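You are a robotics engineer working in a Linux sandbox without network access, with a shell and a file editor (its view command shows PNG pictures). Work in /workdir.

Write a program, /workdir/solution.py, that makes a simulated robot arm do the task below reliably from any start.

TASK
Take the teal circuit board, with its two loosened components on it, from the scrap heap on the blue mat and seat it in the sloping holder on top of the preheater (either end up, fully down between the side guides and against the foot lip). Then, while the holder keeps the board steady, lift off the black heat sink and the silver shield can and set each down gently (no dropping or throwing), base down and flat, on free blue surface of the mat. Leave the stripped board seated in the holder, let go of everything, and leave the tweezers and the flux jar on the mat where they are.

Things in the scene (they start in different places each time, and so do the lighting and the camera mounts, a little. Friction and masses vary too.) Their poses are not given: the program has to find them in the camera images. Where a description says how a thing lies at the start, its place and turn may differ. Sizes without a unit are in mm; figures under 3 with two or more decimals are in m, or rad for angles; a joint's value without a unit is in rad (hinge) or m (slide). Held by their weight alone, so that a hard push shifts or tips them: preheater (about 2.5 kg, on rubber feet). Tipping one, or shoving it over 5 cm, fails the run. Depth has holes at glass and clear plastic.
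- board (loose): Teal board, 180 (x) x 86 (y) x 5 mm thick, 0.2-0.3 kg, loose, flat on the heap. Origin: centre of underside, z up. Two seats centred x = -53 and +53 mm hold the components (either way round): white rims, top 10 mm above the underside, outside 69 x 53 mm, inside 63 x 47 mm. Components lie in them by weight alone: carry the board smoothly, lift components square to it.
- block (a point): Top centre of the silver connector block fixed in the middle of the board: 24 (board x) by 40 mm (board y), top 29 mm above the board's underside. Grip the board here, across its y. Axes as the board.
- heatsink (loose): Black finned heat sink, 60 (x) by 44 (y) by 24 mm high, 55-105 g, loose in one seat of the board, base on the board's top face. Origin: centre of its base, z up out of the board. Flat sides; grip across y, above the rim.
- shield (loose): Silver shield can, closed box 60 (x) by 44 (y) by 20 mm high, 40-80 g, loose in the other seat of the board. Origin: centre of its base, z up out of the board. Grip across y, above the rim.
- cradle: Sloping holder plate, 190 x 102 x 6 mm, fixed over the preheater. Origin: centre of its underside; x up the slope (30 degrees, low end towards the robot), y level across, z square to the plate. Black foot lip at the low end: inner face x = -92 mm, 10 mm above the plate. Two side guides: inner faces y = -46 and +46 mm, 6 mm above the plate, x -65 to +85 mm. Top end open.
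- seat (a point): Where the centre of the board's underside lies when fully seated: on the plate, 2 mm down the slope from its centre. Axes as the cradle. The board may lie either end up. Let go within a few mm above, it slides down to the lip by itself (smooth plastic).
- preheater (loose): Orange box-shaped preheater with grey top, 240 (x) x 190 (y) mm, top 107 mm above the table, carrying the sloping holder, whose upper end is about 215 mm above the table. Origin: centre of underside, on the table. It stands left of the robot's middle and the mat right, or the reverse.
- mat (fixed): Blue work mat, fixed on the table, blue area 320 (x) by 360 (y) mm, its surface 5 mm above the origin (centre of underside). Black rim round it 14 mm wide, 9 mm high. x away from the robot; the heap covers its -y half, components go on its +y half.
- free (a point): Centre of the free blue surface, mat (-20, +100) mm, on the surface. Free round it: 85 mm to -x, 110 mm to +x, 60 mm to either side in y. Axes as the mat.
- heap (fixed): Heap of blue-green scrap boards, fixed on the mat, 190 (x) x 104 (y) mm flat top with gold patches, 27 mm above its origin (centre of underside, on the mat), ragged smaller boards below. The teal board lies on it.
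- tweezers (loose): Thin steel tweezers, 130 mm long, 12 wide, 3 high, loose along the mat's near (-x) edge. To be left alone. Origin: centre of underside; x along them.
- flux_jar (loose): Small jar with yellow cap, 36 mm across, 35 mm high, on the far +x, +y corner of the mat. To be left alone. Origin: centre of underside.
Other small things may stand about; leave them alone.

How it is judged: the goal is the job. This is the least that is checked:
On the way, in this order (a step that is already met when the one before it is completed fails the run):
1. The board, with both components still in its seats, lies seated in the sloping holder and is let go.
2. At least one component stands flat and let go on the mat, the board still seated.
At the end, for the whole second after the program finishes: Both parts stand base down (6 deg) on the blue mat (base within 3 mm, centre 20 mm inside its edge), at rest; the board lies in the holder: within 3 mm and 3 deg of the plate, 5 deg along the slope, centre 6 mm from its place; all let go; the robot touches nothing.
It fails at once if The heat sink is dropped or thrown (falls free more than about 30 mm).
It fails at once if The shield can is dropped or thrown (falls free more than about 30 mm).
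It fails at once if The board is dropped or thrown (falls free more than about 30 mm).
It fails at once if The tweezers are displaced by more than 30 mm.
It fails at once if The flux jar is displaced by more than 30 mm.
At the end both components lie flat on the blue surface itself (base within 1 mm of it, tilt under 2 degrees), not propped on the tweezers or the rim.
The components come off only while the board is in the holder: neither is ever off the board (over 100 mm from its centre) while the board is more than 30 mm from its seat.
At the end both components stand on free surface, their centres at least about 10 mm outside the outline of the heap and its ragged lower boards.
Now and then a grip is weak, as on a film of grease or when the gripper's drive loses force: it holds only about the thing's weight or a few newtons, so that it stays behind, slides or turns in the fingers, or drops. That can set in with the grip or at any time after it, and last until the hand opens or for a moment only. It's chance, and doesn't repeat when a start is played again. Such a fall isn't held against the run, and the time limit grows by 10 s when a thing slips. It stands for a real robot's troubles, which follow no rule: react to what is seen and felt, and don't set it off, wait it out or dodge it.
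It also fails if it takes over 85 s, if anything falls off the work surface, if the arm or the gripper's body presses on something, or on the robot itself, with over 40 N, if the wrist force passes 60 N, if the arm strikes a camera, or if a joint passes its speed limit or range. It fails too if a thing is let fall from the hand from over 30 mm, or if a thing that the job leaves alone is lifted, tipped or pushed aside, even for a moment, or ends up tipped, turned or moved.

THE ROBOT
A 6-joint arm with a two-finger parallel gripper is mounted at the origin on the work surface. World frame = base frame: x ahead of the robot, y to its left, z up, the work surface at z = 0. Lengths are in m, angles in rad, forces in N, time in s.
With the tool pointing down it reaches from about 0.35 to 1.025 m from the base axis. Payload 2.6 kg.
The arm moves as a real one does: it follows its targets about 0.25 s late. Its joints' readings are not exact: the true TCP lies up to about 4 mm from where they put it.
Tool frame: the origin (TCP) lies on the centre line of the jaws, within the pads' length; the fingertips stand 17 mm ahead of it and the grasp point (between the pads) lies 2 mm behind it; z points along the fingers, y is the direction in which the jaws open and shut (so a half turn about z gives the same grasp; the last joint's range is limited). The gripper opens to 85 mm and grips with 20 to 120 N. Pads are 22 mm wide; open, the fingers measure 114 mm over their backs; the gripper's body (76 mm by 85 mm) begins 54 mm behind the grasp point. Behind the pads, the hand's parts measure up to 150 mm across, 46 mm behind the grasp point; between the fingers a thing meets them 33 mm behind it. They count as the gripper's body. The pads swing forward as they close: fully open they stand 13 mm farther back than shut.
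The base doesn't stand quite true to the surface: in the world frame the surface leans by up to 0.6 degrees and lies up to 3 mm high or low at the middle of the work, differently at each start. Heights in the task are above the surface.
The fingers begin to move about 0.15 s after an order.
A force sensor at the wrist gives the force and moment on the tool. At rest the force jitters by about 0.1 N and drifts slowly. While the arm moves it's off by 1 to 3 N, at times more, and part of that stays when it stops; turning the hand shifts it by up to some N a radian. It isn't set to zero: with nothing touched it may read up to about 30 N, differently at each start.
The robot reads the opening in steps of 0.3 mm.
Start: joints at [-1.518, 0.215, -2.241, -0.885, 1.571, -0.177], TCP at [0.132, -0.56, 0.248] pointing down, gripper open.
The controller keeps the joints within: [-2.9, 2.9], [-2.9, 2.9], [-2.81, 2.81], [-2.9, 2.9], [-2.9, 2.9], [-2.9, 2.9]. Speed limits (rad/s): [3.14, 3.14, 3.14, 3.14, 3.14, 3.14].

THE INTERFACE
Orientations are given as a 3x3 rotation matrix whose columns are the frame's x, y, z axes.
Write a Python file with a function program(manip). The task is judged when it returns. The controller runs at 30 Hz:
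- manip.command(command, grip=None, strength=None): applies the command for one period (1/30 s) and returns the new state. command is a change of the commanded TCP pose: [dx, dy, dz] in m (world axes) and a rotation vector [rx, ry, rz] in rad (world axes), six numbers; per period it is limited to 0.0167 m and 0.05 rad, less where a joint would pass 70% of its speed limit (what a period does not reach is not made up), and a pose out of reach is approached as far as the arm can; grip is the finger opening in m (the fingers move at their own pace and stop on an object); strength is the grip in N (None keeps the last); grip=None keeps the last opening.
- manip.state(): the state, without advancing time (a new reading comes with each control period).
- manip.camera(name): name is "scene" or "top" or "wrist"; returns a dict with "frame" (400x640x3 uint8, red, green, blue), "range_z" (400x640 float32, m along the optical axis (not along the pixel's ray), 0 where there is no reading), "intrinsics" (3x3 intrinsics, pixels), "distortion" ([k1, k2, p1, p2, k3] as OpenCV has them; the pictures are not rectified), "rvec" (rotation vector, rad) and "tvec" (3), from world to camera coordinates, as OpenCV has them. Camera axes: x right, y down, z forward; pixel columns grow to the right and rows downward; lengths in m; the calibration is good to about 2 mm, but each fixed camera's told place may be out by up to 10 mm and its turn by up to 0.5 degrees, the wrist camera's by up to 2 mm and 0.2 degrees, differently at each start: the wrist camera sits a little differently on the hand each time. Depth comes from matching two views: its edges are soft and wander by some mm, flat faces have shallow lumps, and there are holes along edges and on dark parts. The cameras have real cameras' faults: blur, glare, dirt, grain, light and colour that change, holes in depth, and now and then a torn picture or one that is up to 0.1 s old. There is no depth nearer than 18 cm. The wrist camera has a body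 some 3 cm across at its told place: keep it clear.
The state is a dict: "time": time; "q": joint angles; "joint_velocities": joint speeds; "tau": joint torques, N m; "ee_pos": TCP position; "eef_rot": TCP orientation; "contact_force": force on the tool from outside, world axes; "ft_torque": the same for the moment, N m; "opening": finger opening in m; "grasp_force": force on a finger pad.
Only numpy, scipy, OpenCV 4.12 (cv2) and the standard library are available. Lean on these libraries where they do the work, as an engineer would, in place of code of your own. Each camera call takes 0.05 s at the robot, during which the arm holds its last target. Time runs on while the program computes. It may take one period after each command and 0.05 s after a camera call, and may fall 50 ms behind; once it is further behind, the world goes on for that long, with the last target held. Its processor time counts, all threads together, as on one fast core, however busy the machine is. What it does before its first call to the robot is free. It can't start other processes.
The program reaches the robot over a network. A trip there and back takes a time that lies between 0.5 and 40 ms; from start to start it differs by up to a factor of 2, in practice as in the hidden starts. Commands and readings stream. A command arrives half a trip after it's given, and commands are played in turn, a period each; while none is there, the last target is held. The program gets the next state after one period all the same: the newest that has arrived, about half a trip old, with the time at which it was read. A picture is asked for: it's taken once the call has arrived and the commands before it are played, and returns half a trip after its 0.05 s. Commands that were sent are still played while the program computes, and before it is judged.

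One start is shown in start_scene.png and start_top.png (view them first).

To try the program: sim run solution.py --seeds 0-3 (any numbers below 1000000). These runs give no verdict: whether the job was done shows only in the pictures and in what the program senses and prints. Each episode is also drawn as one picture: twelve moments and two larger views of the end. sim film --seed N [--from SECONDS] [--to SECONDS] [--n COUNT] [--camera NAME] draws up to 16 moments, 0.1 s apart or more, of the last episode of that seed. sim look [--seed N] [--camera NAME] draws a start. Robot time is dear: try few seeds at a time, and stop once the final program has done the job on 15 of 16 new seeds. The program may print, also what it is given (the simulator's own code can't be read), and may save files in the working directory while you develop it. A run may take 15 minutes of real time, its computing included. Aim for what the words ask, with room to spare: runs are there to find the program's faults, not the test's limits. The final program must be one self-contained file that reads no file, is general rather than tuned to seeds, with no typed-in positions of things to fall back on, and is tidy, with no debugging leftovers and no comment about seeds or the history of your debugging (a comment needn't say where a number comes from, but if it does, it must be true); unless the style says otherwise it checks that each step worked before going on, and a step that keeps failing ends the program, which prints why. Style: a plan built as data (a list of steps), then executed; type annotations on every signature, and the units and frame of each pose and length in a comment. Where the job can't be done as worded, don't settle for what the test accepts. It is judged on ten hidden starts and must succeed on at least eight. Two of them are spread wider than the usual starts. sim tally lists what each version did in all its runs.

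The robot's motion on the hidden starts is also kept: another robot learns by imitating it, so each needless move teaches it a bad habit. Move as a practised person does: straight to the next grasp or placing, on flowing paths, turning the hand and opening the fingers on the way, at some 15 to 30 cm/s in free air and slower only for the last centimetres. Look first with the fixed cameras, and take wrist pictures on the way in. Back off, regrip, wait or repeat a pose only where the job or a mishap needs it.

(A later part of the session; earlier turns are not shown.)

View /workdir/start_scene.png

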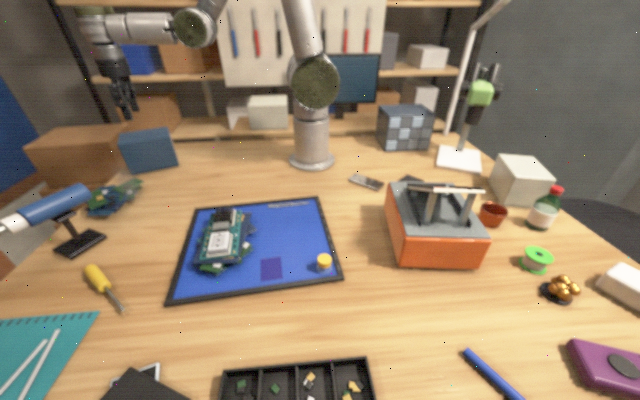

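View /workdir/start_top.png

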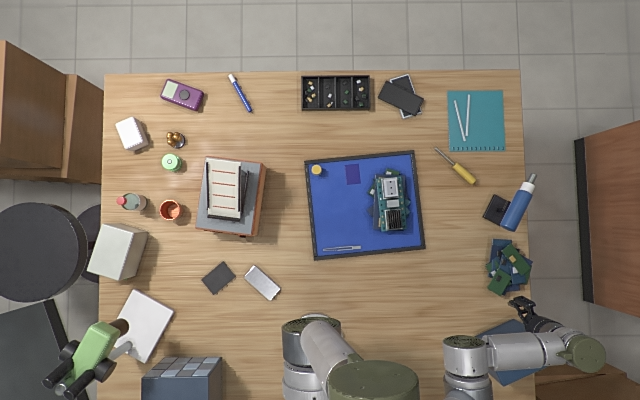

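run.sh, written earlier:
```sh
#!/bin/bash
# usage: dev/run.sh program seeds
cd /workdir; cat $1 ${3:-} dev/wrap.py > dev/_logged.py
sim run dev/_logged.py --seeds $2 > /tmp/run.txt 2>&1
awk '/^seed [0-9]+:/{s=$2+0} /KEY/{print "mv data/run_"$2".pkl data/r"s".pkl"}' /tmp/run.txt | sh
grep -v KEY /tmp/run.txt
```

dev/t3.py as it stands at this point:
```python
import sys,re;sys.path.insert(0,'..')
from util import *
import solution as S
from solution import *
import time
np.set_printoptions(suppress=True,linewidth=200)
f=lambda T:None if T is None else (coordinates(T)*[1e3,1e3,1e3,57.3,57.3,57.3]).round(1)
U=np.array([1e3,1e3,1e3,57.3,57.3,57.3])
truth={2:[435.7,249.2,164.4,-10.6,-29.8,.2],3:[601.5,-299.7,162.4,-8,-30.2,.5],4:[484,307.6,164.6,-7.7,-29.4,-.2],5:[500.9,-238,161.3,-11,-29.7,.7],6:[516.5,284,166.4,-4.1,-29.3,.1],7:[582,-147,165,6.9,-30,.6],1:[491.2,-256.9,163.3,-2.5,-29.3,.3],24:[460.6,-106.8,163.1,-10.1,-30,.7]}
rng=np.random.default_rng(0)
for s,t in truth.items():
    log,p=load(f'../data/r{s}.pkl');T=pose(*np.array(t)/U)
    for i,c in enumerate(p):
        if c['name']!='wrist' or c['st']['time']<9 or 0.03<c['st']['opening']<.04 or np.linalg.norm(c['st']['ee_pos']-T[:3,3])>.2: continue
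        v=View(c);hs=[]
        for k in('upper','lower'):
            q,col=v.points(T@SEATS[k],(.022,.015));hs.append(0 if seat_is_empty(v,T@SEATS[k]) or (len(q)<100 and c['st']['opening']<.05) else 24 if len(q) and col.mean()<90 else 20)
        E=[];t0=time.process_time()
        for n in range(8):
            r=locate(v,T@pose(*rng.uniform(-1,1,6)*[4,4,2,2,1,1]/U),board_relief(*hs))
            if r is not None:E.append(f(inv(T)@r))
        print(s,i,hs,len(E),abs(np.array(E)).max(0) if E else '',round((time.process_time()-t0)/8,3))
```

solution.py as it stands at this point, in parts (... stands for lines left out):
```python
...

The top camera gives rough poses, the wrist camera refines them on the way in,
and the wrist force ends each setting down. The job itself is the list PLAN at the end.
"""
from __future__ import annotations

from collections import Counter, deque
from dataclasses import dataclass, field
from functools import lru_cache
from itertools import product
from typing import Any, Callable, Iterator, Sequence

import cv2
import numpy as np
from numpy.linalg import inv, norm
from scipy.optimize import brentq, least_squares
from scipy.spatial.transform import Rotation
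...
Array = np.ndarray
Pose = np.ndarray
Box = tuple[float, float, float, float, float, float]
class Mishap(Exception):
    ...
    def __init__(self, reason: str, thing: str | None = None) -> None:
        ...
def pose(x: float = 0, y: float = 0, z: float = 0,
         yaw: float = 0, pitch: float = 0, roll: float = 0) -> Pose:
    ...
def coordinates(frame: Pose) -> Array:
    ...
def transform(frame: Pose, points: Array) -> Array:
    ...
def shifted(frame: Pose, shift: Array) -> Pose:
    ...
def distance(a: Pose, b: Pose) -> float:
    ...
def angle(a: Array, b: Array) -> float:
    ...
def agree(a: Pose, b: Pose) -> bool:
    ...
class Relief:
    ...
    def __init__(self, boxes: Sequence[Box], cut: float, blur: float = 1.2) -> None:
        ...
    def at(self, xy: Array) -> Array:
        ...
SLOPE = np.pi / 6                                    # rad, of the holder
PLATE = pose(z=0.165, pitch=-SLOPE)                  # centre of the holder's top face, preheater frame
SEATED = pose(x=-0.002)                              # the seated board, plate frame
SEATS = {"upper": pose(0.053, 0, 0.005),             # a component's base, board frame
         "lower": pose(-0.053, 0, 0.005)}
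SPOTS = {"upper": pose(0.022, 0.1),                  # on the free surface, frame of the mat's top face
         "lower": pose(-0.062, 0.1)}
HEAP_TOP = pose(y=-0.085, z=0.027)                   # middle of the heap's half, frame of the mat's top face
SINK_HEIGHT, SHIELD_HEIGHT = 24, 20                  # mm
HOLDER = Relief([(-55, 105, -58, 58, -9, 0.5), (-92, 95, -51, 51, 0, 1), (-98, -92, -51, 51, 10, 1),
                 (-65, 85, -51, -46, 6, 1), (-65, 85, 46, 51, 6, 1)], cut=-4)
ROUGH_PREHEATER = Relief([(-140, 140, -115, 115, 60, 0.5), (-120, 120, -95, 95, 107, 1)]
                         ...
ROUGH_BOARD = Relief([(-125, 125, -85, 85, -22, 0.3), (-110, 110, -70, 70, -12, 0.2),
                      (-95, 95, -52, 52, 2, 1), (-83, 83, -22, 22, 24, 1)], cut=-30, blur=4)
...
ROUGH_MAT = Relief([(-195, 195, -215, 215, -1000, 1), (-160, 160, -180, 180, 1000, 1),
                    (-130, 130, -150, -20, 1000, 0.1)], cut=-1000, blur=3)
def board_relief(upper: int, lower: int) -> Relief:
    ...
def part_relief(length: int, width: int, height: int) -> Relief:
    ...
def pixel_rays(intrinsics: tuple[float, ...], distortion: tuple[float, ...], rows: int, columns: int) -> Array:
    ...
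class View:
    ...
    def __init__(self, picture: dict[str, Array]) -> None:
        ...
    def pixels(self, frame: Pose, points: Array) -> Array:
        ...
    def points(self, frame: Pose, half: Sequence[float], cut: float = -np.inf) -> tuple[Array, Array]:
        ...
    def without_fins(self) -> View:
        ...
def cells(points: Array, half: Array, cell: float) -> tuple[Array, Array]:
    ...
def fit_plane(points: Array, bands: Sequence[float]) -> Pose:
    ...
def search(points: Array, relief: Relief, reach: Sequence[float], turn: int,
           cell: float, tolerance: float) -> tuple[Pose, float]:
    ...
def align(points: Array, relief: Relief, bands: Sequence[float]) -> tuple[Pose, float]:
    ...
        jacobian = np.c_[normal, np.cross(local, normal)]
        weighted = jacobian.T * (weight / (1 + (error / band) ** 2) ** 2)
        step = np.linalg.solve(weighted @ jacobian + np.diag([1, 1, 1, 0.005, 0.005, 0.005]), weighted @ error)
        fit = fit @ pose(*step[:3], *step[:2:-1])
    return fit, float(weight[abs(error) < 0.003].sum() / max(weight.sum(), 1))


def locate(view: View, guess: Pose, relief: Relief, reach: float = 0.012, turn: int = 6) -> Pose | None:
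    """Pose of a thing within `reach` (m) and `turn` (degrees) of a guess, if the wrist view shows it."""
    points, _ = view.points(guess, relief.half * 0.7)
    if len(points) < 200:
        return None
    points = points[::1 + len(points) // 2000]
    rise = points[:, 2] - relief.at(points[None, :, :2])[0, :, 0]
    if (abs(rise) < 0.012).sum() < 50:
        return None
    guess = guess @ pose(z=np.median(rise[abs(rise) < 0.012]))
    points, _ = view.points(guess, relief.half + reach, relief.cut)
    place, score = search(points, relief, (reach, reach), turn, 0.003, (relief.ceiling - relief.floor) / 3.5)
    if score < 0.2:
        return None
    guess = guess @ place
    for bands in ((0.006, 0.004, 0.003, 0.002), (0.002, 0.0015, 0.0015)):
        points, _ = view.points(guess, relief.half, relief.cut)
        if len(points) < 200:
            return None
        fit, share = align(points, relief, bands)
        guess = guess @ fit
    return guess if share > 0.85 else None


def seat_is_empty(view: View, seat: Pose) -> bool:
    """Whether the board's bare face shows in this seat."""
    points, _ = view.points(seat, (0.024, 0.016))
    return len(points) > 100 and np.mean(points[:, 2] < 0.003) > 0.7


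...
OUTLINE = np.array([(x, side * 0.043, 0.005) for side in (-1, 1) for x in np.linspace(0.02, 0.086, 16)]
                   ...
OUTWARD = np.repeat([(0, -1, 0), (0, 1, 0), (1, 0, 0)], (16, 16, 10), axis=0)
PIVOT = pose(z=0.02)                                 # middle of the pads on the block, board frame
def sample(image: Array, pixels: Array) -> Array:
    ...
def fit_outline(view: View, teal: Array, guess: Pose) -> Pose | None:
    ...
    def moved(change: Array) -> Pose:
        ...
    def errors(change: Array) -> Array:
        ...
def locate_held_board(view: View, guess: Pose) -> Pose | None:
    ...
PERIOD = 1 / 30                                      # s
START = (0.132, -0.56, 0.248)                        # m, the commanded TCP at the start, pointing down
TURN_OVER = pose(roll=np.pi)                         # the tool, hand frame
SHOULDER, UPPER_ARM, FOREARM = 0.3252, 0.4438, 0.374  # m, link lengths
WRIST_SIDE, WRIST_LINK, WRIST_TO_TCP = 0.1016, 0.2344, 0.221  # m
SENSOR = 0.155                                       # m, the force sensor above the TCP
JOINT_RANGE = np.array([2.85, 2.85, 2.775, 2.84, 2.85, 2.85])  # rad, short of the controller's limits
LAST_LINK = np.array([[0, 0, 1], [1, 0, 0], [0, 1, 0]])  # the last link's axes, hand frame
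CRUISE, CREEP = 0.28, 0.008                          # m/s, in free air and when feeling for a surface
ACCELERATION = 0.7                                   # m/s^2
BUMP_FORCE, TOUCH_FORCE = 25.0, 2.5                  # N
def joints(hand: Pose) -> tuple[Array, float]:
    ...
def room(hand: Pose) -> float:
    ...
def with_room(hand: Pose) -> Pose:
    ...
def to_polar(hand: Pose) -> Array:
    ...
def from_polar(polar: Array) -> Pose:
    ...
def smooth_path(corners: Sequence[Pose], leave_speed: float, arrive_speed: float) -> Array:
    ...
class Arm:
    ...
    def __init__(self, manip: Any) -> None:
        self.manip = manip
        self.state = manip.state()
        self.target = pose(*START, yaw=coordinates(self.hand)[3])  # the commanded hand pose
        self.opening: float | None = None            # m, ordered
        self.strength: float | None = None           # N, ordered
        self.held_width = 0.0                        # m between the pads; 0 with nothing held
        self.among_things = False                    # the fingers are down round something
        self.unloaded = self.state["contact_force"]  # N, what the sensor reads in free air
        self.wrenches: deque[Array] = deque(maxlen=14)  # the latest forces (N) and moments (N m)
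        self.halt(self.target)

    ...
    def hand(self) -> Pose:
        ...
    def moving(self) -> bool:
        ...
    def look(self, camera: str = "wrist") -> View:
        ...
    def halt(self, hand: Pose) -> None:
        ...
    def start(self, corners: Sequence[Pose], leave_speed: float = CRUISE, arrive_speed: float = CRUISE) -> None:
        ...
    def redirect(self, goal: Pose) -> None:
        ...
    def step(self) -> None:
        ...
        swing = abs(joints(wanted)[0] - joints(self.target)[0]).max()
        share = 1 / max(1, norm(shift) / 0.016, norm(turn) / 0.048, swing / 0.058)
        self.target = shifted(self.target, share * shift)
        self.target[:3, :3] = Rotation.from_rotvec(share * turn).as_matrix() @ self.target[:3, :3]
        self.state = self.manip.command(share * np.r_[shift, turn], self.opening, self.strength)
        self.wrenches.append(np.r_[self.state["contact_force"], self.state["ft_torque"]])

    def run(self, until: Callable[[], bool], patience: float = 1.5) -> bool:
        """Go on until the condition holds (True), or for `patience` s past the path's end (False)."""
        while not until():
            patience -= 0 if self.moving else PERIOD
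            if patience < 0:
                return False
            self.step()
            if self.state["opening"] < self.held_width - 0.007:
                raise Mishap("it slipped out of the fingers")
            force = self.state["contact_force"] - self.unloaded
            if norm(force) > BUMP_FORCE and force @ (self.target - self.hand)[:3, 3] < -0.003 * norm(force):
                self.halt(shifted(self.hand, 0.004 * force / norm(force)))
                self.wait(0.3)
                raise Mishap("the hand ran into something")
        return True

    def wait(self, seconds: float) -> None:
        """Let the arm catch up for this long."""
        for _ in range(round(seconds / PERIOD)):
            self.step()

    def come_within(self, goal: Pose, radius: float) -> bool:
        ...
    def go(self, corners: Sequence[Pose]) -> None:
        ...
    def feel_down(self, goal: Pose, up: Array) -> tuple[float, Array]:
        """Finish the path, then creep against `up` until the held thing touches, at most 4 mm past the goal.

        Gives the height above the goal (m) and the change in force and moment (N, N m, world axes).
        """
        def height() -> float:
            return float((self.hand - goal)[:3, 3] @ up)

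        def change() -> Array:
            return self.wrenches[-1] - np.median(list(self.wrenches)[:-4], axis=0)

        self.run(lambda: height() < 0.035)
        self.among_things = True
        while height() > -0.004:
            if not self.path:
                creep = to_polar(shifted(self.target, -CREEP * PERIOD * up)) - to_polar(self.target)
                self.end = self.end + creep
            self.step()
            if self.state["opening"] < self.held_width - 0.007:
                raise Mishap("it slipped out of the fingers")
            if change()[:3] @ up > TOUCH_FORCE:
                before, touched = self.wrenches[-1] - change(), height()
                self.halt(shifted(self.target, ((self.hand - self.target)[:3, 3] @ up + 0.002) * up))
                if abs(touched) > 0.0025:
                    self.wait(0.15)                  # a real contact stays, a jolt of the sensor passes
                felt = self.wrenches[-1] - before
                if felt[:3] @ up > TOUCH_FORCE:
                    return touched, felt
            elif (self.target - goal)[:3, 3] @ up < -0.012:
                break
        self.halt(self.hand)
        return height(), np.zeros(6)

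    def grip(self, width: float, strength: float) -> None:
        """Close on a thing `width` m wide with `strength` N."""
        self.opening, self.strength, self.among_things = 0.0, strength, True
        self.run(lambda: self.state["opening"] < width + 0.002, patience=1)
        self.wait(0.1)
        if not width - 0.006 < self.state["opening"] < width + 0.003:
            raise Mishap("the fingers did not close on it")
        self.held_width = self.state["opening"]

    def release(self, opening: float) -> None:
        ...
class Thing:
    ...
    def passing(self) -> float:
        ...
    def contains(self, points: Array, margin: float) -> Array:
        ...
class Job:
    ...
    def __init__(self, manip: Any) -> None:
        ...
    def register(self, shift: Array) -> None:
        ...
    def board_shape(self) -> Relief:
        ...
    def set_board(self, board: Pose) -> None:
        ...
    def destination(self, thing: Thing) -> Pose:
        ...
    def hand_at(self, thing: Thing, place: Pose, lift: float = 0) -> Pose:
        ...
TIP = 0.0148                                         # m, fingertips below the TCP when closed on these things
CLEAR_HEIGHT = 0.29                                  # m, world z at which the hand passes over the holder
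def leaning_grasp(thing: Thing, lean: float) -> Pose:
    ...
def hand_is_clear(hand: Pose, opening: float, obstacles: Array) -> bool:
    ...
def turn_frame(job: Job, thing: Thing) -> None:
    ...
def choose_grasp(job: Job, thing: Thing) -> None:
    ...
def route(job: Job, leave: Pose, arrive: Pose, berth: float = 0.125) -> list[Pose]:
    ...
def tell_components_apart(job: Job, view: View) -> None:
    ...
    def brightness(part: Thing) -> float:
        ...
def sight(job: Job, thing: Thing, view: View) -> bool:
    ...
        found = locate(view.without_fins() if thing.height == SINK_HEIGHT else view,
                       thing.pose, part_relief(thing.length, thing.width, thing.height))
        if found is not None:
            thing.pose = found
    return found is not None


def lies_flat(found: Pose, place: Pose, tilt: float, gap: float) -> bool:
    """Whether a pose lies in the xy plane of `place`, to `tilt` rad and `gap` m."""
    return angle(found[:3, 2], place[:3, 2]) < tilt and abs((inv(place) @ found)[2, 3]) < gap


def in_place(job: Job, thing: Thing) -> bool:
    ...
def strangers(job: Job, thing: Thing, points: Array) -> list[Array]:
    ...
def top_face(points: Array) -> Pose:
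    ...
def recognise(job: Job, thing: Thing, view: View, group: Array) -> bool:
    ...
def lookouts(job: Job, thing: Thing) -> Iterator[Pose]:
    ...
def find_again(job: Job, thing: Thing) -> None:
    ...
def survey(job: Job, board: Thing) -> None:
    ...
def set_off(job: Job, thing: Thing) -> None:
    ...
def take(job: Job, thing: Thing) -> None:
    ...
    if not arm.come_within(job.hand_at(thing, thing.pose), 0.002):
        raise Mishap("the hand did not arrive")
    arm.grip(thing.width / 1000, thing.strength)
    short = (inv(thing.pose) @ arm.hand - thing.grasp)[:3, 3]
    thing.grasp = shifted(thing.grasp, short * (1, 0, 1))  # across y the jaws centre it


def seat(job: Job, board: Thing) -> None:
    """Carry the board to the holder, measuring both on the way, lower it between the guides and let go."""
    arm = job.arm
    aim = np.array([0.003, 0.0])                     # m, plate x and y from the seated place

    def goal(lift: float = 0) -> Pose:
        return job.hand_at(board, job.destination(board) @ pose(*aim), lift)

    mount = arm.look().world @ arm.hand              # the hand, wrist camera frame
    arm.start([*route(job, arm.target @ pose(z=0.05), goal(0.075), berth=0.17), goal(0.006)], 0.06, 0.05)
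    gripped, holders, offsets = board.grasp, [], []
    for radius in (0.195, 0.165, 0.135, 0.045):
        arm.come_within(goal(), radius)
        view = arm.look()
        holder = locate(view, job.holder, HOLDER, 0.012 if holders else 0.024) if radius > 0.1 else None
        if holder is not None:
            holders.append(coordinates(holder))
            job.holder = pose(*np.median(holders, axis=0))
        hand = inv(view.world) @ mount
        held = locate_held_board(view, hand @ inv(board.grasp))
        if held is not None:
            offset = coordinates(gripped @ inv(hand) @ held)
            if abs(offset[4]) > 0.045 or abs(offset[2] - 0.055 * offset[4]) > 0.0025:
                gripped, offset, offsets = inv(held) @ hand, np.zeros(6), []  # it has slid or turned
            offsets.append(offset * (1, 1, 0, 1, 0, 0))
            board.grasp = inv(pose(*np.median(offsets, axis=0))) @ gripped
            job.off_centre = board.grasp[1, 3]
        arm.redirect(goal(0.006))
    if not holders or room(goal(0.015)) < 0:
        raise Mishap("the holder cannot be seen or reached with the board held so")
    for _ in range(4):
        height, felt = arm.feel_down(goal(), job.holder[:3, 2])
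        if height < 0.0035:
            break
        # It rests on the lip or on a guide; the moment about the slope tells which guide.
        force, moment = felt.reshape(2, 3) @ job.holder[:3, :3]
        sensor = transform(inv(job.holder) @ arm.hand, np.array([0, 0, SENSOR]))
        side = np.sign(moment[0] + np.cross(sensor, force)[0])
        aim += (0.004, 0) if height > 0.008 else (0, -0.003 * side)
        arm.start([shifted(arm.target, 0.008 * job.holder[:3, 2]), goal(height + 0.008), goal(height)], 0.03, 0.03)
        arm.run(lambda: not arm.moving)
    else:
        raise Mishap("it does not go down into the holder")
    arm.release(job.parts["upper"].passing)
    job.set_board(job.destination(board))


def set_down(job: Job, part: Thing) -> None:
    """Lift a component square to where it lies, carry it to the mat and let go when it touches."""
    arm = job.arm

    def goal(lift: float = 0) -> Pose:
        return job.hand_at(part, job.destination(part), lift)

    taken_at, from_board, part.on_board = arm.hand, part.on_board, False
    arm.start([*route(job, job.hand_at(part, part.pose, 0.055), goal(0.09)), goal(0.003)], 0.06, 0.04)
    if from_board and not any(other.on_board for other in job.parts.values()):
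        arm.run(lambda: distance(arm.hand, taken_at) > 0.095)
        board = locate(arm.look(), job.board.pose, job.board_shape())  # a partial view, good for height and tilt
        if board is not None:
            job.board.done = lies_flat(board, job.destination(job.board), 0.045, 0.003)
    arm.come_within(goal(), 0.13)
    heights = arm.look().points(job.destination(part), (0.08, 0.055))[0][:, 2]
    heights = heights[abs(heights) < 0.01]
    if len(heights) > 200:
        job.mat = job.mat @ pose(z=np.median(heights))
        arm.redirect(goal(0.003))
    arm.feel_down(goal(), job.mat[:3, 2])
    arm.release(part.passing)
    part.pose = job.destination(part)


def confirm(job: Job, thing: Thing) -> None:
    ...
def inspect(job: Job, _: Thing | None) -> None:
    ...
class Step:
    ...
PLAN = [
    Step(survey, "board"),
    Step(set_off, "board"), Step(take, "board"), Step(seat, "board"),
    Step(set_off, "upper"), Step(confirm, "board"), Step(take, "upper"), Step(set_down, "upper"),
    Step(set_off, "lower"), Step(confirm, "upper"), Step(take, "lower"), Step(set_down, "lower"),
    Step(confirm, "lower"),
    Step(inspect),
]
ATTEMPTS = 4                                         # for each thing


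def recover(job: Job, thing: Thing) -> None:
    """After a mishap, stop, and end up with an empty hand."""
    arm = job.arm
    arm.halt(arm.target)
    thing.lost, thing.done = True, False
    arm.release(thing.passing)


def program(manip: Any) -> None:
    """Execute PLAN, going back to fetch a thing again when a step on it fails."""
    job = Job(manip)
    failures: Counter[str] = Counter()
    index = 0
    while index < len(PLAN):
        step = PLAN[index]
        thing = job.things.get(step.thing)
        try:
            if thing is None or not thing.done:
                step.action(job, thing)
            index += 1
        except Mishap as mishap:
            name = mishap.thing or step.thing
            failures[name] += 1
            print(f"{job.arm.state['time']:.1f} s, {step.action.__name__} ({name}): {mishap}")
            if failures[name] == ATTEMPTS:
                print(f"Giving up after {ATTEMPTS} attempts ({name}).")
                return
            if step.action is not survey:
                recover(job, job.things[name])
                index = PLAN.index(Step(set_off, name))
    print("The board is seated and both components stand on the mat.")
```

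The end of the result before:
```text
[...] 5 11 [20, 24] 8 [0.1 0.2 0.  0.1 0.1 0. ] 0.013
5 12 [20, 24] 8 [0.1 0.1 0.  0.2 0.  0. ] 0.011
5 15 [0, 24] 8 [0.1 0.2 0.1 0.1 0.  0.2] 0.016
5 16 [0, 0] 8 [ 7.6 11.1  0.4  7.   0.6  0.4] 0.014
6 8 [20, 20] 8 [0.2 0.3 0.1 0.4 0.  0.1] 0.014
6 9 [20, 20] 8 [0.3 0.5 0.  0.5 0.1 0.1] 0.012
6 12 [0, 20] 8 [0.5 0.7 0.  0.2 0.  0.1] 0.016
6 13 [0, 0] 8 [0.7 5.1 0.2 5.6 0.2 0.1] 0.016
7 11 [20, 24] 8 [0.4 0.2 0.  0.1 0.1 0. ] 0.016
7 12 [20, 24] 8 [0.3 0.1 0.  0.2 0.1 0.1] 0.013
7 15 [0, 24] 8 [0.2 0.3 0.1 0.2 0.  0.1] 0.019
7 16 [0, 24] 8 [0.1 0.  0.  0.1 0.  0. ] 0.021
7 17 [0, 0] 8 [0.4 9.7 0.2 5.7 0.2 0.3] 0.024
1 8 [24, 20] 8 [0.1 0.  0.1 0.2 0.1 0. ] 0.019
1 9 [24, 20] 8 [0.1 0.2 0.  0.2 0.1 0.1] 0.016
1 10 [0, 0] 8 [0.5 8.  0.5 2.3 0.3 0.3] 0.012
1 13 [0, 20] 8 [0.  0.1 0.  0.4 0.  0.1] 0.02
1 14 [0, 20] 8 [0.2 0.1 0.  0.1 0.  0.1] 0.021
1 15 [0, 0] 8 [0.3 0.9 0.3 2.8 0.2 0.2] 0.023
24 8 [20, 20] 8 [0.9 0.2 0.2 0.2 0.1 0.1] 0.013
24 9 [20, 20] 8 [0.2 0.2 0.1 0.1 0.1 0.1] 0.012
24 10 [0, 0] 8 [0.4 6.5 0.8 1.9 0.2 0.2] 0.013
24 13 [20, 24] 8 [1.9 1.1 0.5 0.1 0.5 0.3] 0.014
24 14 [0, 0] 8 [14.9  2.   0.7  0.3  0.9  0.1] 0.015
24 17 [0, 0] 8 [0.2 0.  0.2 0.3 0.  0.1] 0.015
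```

```bash
cd /workdir; cat > dev/ed.py <<'E'
class Ed:
    def __enter__(s): s.s=open('/workdir/solution.py').read();return s
    def __exit__(s,t,*a):
        if t is None: open('/workdir/solution.py','w').write(s.s)
    def rep(s,a,b):
        assert a in s.s,a
        s.s=s.s.replace(a,b)
    def between(s,a,b,new):
        i=s.s.index(a);j=s.s.index(b,i);s.s=s.s[:i]+new+s.s[j:]
E
cd dev; python3 - <<'E'
from ed import Ed
with Ed() as e:
    e.rep("0.003, (relief.ceiling - relief.floor) / 3.5)\n    if score < 0.2:","0.003, 0.005)\n    if score < MINSCORE:")
    e.rep("def locate(view","MINSCORE=-9\ndef locate(view")
    e.rep("    if score < MINSCORE:","    global LAST;LAST=score\n    if score < MINSCORE:")
E
sed -i "s/round((time.process_time()-t0)\/8,3))/round((time.process_time()-t0)\/8,3),round(S.LAST,2))/" t3.py; OPENBLAS_NUM_THREADS=1 python3 t3.py
```

```text
2 8 [24, 20] 8 [0.1 0.2 0.  0.1 0.1 0.1] 0.016 0.17
2 9 [24, 20] 8 [0.  0.2 0.1 0.2 0.  0. ] 0.013 0.12
2 12 [0, 20] 8 [0.1 0.1 0.  0.2 0.  0.1] 0.015 0.61
2 13 [0, 0] 8 [7.7 1.2 0.  1.3 0.1 0.2] 0.012 0.32
3 8 [20, 24] 8 [0.8 0.2 0.  0.4 0.1 0.1] 0.013 0.36
3 9 [20, 24] 8 [0.5 0.2 0.  0.2 0.  0. ] 0.012 0.31
3 12 [0, 24] 8 [0.3 0.  0.  0.2 0.1 0.1] 0.016 0.57
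3 13 [0, 24] 8 [0.4 0.3 0.1 0.1 0.1 0.1] 0.014 0.6
3 14 [0, 24] 8 [0.3 0.3 0.  0.2 0.  0.1] 0.013 0.58
3 15 [0, 0] 8 [0.4 0.6 0.  0.3 0.2 0.2] 0.015 0.64
4 8 [24, 20] 8 [0.1 0.3 0.  0.1 0.  0.1] 0.012 0.26
4 9 [24, 20] 8 [0.1 0.2 0.1 0.  0.1 0.1] 0.012 0.22
4 12 [0, 20] 8 [0.2 0.7 0.1 0.2 0.1 0.1] 0.014 0.58
4 13 [0, 0] 8 [5.2 6.1 0.2 6.2 0.1 0.1] 0.013 0.48
5 11 [20, 24] 8 [0.1 0.2 0.  0.1 0.1 0. ] 0.012 0.34
5 12 [20, 24] 8 [0.1 0.1 0.  0.2 0.  0. ] 0.011 0.37
5 15 [0, 24] 8 [0.1 0.2 0.1 0.1 0.  0.2] 0.015 0.53
5 16 [0, 0] 8 [0.6 1.3 0.2 0.4 0.5 0. ] 0.013 0.5
6 8 [20, 20] 8 [0.3 0.4 0.1 0.5 0.  0.1] 0.012 0.23
6 9 [20, 20] 8 [0.3 0.5 0.  0.5 0.1 0.1] 0.011 0.14
6 12 [0, 20] 8 [0.5 0.7 0.  0.2 0.  0.1] 0.015 0.64
6 13 [0, 0] 8 [0.2 1.5 0.2 0.4 0.2 0.1] 0.016 0.52
7 11 [20, 24] 8 [0.5 0.2 0.  0.2 0.1 0. ] 0.014 0.43
7 12 [20, 24] 8 [0.6 0.1 0.  0.2 0.1 0.1] 0.012 0.37
7 15 [0, 24] 8 [0.1 0.3 0.1 0.2 0.  0.1] 0.014 0.62
7 16 [0, 24] 8 [0.1 0.  0.  0.1 0.  0. ] 0.014 0.58
7 17 [0, 0] 8 [0.3 0.5 0.2 0.3 0.2 0.1] 0.016 0.66
1 8 [24, 20] 8 [0.1 0.  0.1 0.2 0.1 0. ] 0.013 0.27
1 9 [24, 20] 8 [0.1 0.2 0.  0.2 0.1 0.1] 0.013 0.26
1 10 [0, 0] 8 [0.3 0.3 0.5 0.1 0.3 0.2] 0.012 0.38
1 13 [0, 20] 8 [0.  0.1 0.  0.4 0.  0.1] 0.017 0.62
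1 14 [0, 20] 8 [0.2 0.1 0.  0.1 0.  0.1] 0.014 0.62
1 15 [0, 0] 8 [0.2 0.5 0.3 0.1 0.2 0.1] 0.015 0.59
24 8 [20, 20] 8 [0.8 0.1 0.2 0.2 0.1 0.1] 0.011 0.14
24 9 [20, 20] 8 [0.2 0.1 0.1 0.1 0.1 0.1] 0.012 0.26
24 10 [0, 0] 8 [0.3 0.9 0.8 0.  0.  0. ] 0.011 0.41
24 13 [20, 24] 8 [1.8 1.1 0.5 0.1 0.5 0.3] 0.012 -0.01
24 14 [0, 0] 8 [6.6 2.  0.6 0.2 0.7 0.1] 0.011 0.33
24 17 [0, 0] 8 [0.2 0.  0.2 0.3 0.  0.1] 0.016 0.73
```

```bash
cd /workdir/dev; python3 - <<'E'
from ed import Ed
with Ed() as e:
    e.rep("MINSCORE=-9\n","")
    e.between("    place, score = search(points, relief, (reach","def seat_is_empty",'''    guess = guess @ search(points, relief, (reach, reach), turn, 0.003, 0.005)[0]
    for bands in ((0.006, 0.004, 0.003, 0.002), (0.002, 0.0015, 0.0015)):
        points, _ = view.points(guess, relief.half, relief.cut)
        if len(points) < 200:
            return None
        fit, share = align(points, relief, bands)
        guess = guess @ fit
    covered = len(np.unique(cells(points[points[:, 2] > relief.cut], np.array([50, 50]), 0.004)[0])) * 0.004 ** 2
    return guess if share > 0.85 and covered > 0.25 * np.prod(2 * relief.half) else None


''')
    # grip watching
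    e.rep('''        self.among_things = False                    # the''','''        self.gripped_at = self.target                # the hand pose at the latest grip
        self.pad_forces: deque[float] = deque(maxlen=4)  # N, the latest since that grip
        self.among_things = False                    # the''')
    e.rep('''            self.step()
            if self.state["opening"] < self.held_width - 0.007:
                raise Mishap("it slipped out of the fingers")
''','''            self.step()
            self.watch_grip()
''')
    e.rep('''    def run(self, until''','''    @property
    def holding(self) -> bool:
        """Whether the thing that was gripped is still between the pads."""
        return self.held_width > 0 and self.state["opening"] > self.held_width - 0.005

    def watch_grip(self) -> None:
        """Raise a Mishap if the thing is gone, or if the grip gives way while it is being lifted off."""
        if not self.held_width:
            return
        if not self.holding:
            raise Mishap("it slipped out of the fingers")
        self.pad_forces.append(self.state["grasp_force"])
        if max(self.pad_forces) < 0.7 * self.strength and distance(self.hand, self.gripped_at) < 0.012:
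            raise Mishap("the grip is too weak to carry it")

    def run(self, until''')
    e.rep('''        self.held_width = self.state["opening"]
''','''        self.held_width, self.gripped_at = self.state["opening"], self.hand
        self.pad_forces.extend([strength] * 4)
''')
    e.between("def seat(job","def set_down",'''def seat(job: Job, board: Thing) -> None:
    """Carry the board to the holder, measuring both on the way, lower it between the guides and let go."""
    arm = job.arm
    aim = np.array([0.003, 0.0])                     # m, plate x and y from the seated place

    def goal(lift: float = 0) -> Pose:
        return job.hand_at(board, job.destination(board) @ pose(*aim), lift)

    hold = Hold(job)
    arm.start([*route(job, job.hand_at(board, board.pose, 0.05), goal(0.075), berth=0.17), goal(0.006)], 0.06, 0.05)
    holders = []
    for radius in (0.195, 0.165, 0.135, 0.05):
        arm.come_within(goal(), radius)
        view = arm.look()
        holder = locate(view, job.holder, HOLDER, 0.012 if holders else 0.024) if radius > 0.1 else None
        if holder is not None:
            holders.append(coordinates(holder))
            job.holder = pose(*np.median(holders, axis=0))
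        hold.measure(view)
        arm.redirect(goal(0.006))
    for _ in range(4):
        if not holders or room(goal(0.015)) < 0:
            raise Mishap("the holder cannot be seen or reached with the board held so")
        up = job.holder[:3, 2]
        height, felt = arm.feel_down(goal(), up)
        if height < 0.0035:
            break
        # It has moved in the fingers, or rests on the lip or a guide; the moment tells which guide.
        force, moment = felt.reshape(2, 3) @ job.holder[:3, :3]
        sensor = transform(inv(job.holder) @ arm.hand, np.array([0, 0, SENSOR]))
        side = np.sign(moment[0] + np.cross(sensor, force)[0])
        if not hold.measure(arm.look()):
            aim += (0.004, 0) if height > 0.008 else (0, -0.003 * side)
        arm.start([shifted(arm.target, 0.012 * up), goal(0.018), goal(0.006)], 0.03, 0.03)
        arm.run(lambda: not arm.moving)
    else:
        raise Mishap("it does not go down into the holder")
    arm.release(job.parts["upper"].passing)
    job.set_board(job.destination(board))


''')
    e.rep('''def lies_flat(''','''class Hold:
    """Keeps the board's grasp true to what the wrist camera sees; made just after gripping, at rest."""

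    def __init__(self, job: Job) -> None:
        self.job = job
        self.mount = job.arm.look().world @ job.arm.hand  # the hand, wrist camera frame
        self.gripped = job.board.grasp               # the hand, board frame, since it last moved there
        self.offsets: list[Array] = []               # coordinates of the board as seen, from where that puts it

    def measure(self, view: View) -> bool:
        """Correct the grasp from one more view; True if the board has slid or turned in the fingers."""
        board, hand = self.job.board, inv(view.world) @ self.mount
        held = locate_held_board(view, hand @ inv(board.grasp))
        if held is None:
            return False
        offset = coordinates(self.gripped @ inv(hand) @ held)
        sunk, pitched = offset[2] - 0.055 * offset[4], offset[4]  # m, where the outline is seen, and rad
        slipped = abs(sunk) > 0.0025 or abs(pitched) > 0.045
        if slipped:
            self.gripped, self.offsets, offset = inv(held) @ hand, [], np.zeros(6)
        self.offsets.append(offset * (1, 1, 0, 1, 0, 0))  # small changes in height and tilt are only noise
        board.grasp = inv(pose(*np.median(self.offsets, axis=0))) @ self.gripped
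        self.job.off_centre = board.grasp[1, 3]
        return slipped


def lies_flat(''')
    e.between("def recover","def program",'''def recover(job: Job, thing: Thing) -> None:
    """After a mishap, stop and empty the hand, putting a thing still held back where it came from."""
    arm = job.arm
    thing.lost, thing.done = True, False
    near = distance(arm.hand, arm.gripped_at) < 0.015
    arm.halt(arm.gripped_at if near and arm.holding else arm.target)
    if arm.holding and near:
        arm.wait(0.3)
        arm.among_things = True
    elif arm.holding:
        back = [job.hand_at(thing, thing.pose, lift) for lift in (0.06, 0.005, 0)]
        arm.start([*route(job, shifted(arm.target, np.array([0, 0, 0.05])), back[0]), back[1]], arrive_speed=0.04)
        with suppress(Mishap):                       # if it falls after all, it is looked for like any other
            arm.feel_down(back[2], thing.pose[:3, 2])
    arm.release(thing.passing)


''')
    e.rep("from dataclasses","from contextlib import suppress\nfrom dataclasses")
    e.rep("        self.run(lambda: height() < 0.035)\n","        self.run(lambda: not self.path or distance(self.hand, goal) < 0.035)\n")
E
sed -i 's/,round(S.LAST,2)//' t3.py;  OPENBLAS_NUM_THREADS=1 python3 t3.py | grep -v "\] 8 \["; cd ..; dev/run.sh solution.py 8-15 dev/dbg.py > /tmp/full.txt; grep -vE "loc [BHP] \[|held \[|GRIP|INPLACE (upper|lower) True|printed|drawn" /tmp/full.txt
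```

```text
seed 8: ran (23.67 s, 0.33 s of it while the program computed)
  peaks (forces smoothed over 0.04 s; joint_speed as a share of its limit): {'wrist_N': 7.54, 'joint_speed': 0.33}
    6.94 loc H None d None
    8.95 TOUCH 0.1 [-1.9   0.08  2.12 -0.09  0.09 -0.08] [-0.1 -0.   0.1 -0.  -0.  -0. ]
    9.82 INPLACE board True [-2.   0.4  0.3  0.  -0.1 -0.1]
    14.43 TOUCH 0.7 [-0.5  -0.24  2.82 -0.03  0.2  -0.01] [-0.2  0.2  0.7 -0.  -0.  -0. ]
    21.20 TOUCH 0.3 [-0.6   0.4   3.03  0.04  0.34 -0.01] [-0.4  0.3  0.2 -0.  -0.   0. ]
    The board is seated and both components stand on the mat.
seed 9: ran (26.86 s, 0.27 s of it while the program computed)
  peaks (forces smoothed over 0.04 s; joint_speed as a share of its limit): {'wrist_N': 7.44, 'joint_speed': 0.3}
    9.88 TOUCH -0.5 [-2.24 -0.08  2.87  0.16  0.15  0.12] [ 0.1  0.4 -0.5  0.  -0.1  0. ]
    10.78 INPLACE board True [-0.2  0.2 -0.6 -0.3 -0.1 -0.1]
    16.12 TOUCH 0.6 [-0.95 -0.17  2.92 -0.12  0.22 -0.01] [-0.2  0.3  0.6 -0.  -0.1  0. ]
    24.42 TOUCH 0.6 [-0.64 -0.29  3.27 -0.13  0.18 -0.01] [-0.2  0.3  0.6 -0.  -0.1  0. ]
    The board is seated and both components stand on the mat.
seed 10: ran (24.54 s, 0.26 s of it while the program computed)
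  peaks (forces smoothed over 0.04 s; joint_speed as a share of its limit): {'wrist_N': 9.14, 'joint_speed': 0.32}
    9.20 TOUCH -0.4 [-2.16 -0.37  2.66 -0.13  0.07 -0.09] [-0.1  0.6 -0.4  0.  -0.1 -0. ]
    10.07 INPLACE board True [-1.7  0.6 -0.1 -0.  -0.1 -0.2]
    14.94 TOUCH 0.8 [-0.86  0.25  3.44  0.01  0.22 -0.01] [-0.2  0.1  0.8  0.  -0.1 -0. ]
    22.10 TOUCH 0.8 [-0.94  0.25  4.02  0.14  0.23  0.01] [-0.2  0.1  0.8 -0.  -0.1 -0. ]
    The board is seated and both components stand on the mat.
seed 11: ran (25.59 s, 0.27 s of it while the program computed)
  peaks (forces smoothed over 0.04 s; joint_speed as a share of its limit): {'wrist_N': 13.18, 'joint_speed': 0.39}
    8.97 TOUCH 0.3 [-2.3   0.08  2.79 -0.17  0.11 -0.14] [-0.   0.1  0.3 -0.  -0.1 -0. ]
    9.83 INPLACE board True [-0.2  0.1  0.5 -0.1 -0.  -0.2]
    15.13 TOUCH 0.2 [-0.95  0.42  4.76  0.21  0.19  0.01] [-0.2  0.1  0.2 -0.  -0.1 -0. ]
    23.18 TOUCH 0.1 [-0.96  0.92  5.63  0.31  0.38 -0.02] [-0.3  0.1  0.  -0.  -0.1 -0. ]
    The board is seated and both components stand on the mat.
seed 12: ran (25.81 s, 0.26 s of it while the program computed)
  peaks (forces smoothed over 0.04 s; joint_speed as a share of its limit): {'wrist_N': 10.36, 'joint_speed': 0.31}
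    9.49 TOUCH -0.0 [-2.16  0.76  2.11 -0.    0.13 -0.05] [-0.1  0.3 -0.   0.  -0.   0. ]
    10.36 INPLACE board True [-0.6  0.7  0.1 -0.   0.  -0.1]
    15.62 TOUCH 0.8 [-0.8  -0.12  2.93 -0.11  0.25 -0.  ] [-0.3  0.2  0.8 -0.  -0.  -0. ]
    23.37 TOUCH 0.8 [-1.1  -0.32  4.63 -0.18  0.37 -0.01] [-0.3  0.2  0.8 -0.  -0.1  0. ]
    The board is seated and both components stand on the mat.
seed 13: ran (27.44 s, 0.26 s of it while the program computed)
  peaks (forces smoothed over 0.04 s; joint_speed as a share of its limit): {'wrist_N': 7.0, 'joint_speed': 0.24}
    9.97 TOUCH -0.5 [-2.19  0.76  2.82  0.16  0.11  0.11] [-0.1  0.2 -0.5  0.  -0.1  0. ]
    10.88 INPLACE board True [-0.8  0.6 -0.5 -0.6  0.   0. ]
    16.49 TOUCH 1.0 [-0.66  0.02  3.21 -0.11  0.21 -0.  ] [-0.1  0.3  1.  -0.  -0.1  0. ]
    24.99 TOUCH 1.4 [-1.02  0.07  3.26 -0.14  0.21 -0.  ] [-0.3  0.2  1.4  0.  -0.   0. ]
    The board is seated and both components stand on the mat.
seed 14: ran (31.43 s, 0.28 s of it while the program computed)
  peaks (forces smoothed over 0.04 s; joint_speed as a share of its limit): {'wrist_N': 7.71, 'joint_speed': 0.36}
    10.27 TOUCH -0.1 [-2.42  0.04  2.48  0.14  0.19  0.1 ] [-0.   0.4 -0.1  0.  -0.1  0. ]
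    11.17 INPLACE board True [-0.1  1.  -0.  -0.1 -0.  -0.1]
    16.68 TOUCH 0.4 [-0.72 -0.42  2.85 -0.16  0.16 -0.02] [-0.2  0.3  0.4  0.  -0.1  0. ]
    21.28 WEAK 9.0
    21.4 s, set_down (lower): the grip is too weak to carry it
    22.98 INPLACE lower False [  40.2 -533.8  137.6    1.6  -29.9    0.1]
    28.98 TOUCH 0.0 [-0.68 -0.49  3.72 -0.2   0.34  0.01] [-0.4  0.3 -0.1  0.  -0.  -0. ]
    The board is seated and both components stand on the mat.
seed 15: ran (41.42 s, 0.34 s of it while the program computed)
  peaks (forces smoothed over 0.04 s; joint_speed as a share of its limit): {'wrist_N': 5.73, 'joint_speed': 0.26}
    6.72 loc H None d None
    6.87 loc H None d None
    7.18 loc H None d None
    7.8 s, seat (board): the holder cannot be seen or reached with the board held so
    11.95 TOUCH 0.1 [-1.66  1.11  5.49  0.26  0.45  0.  ] [-0.2  0.   0.1 -0.  -0.1 -0. ]
    13.22 INPLACE board False [  56.2 -526.7 -184.8   -3.4   30.3   -1.6]
    17.37 loc H None d None
    17.55 loc H None d None
    17.83 loc H None d None
    18.4 s, seat (board): the holder cannot be seen or reached with the board held so
    22.60 TOUCH 0.1 [-0.88  0.3   3.38  0.11  0.29 -0.01] [-0.3  0.   0.1 -0.  -0.  -0. ]
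    23.90 INPLACE board False [  55.1 -526.7 -184.2   -4.1   30.3   -1.9]
    28.04 loc H None d None
    28.23 loc H None d None
    28.51 loc H None d None
    29.1 s, seat (board): the holder cannot be seen or reached with the board held so
    33.31 TOUCH -0.0 [-0.59  0.1   2.88  0.06  0.1   0.01] [-0.1 -0.1 -0.  -0.  -0.1 -0. ]
    34.61 INPLACE board False [  53.8 -526.9 -183.4   -4.5   30.3   -2.1]
    38.86 loc H None d None
    39.04 loc H None d None
    39.29 loc H None d None
    39.9 s, seat (board): the holder cannot be seen or reached with the board held so
    Giving up after 4 attempts (board).
8 run
```

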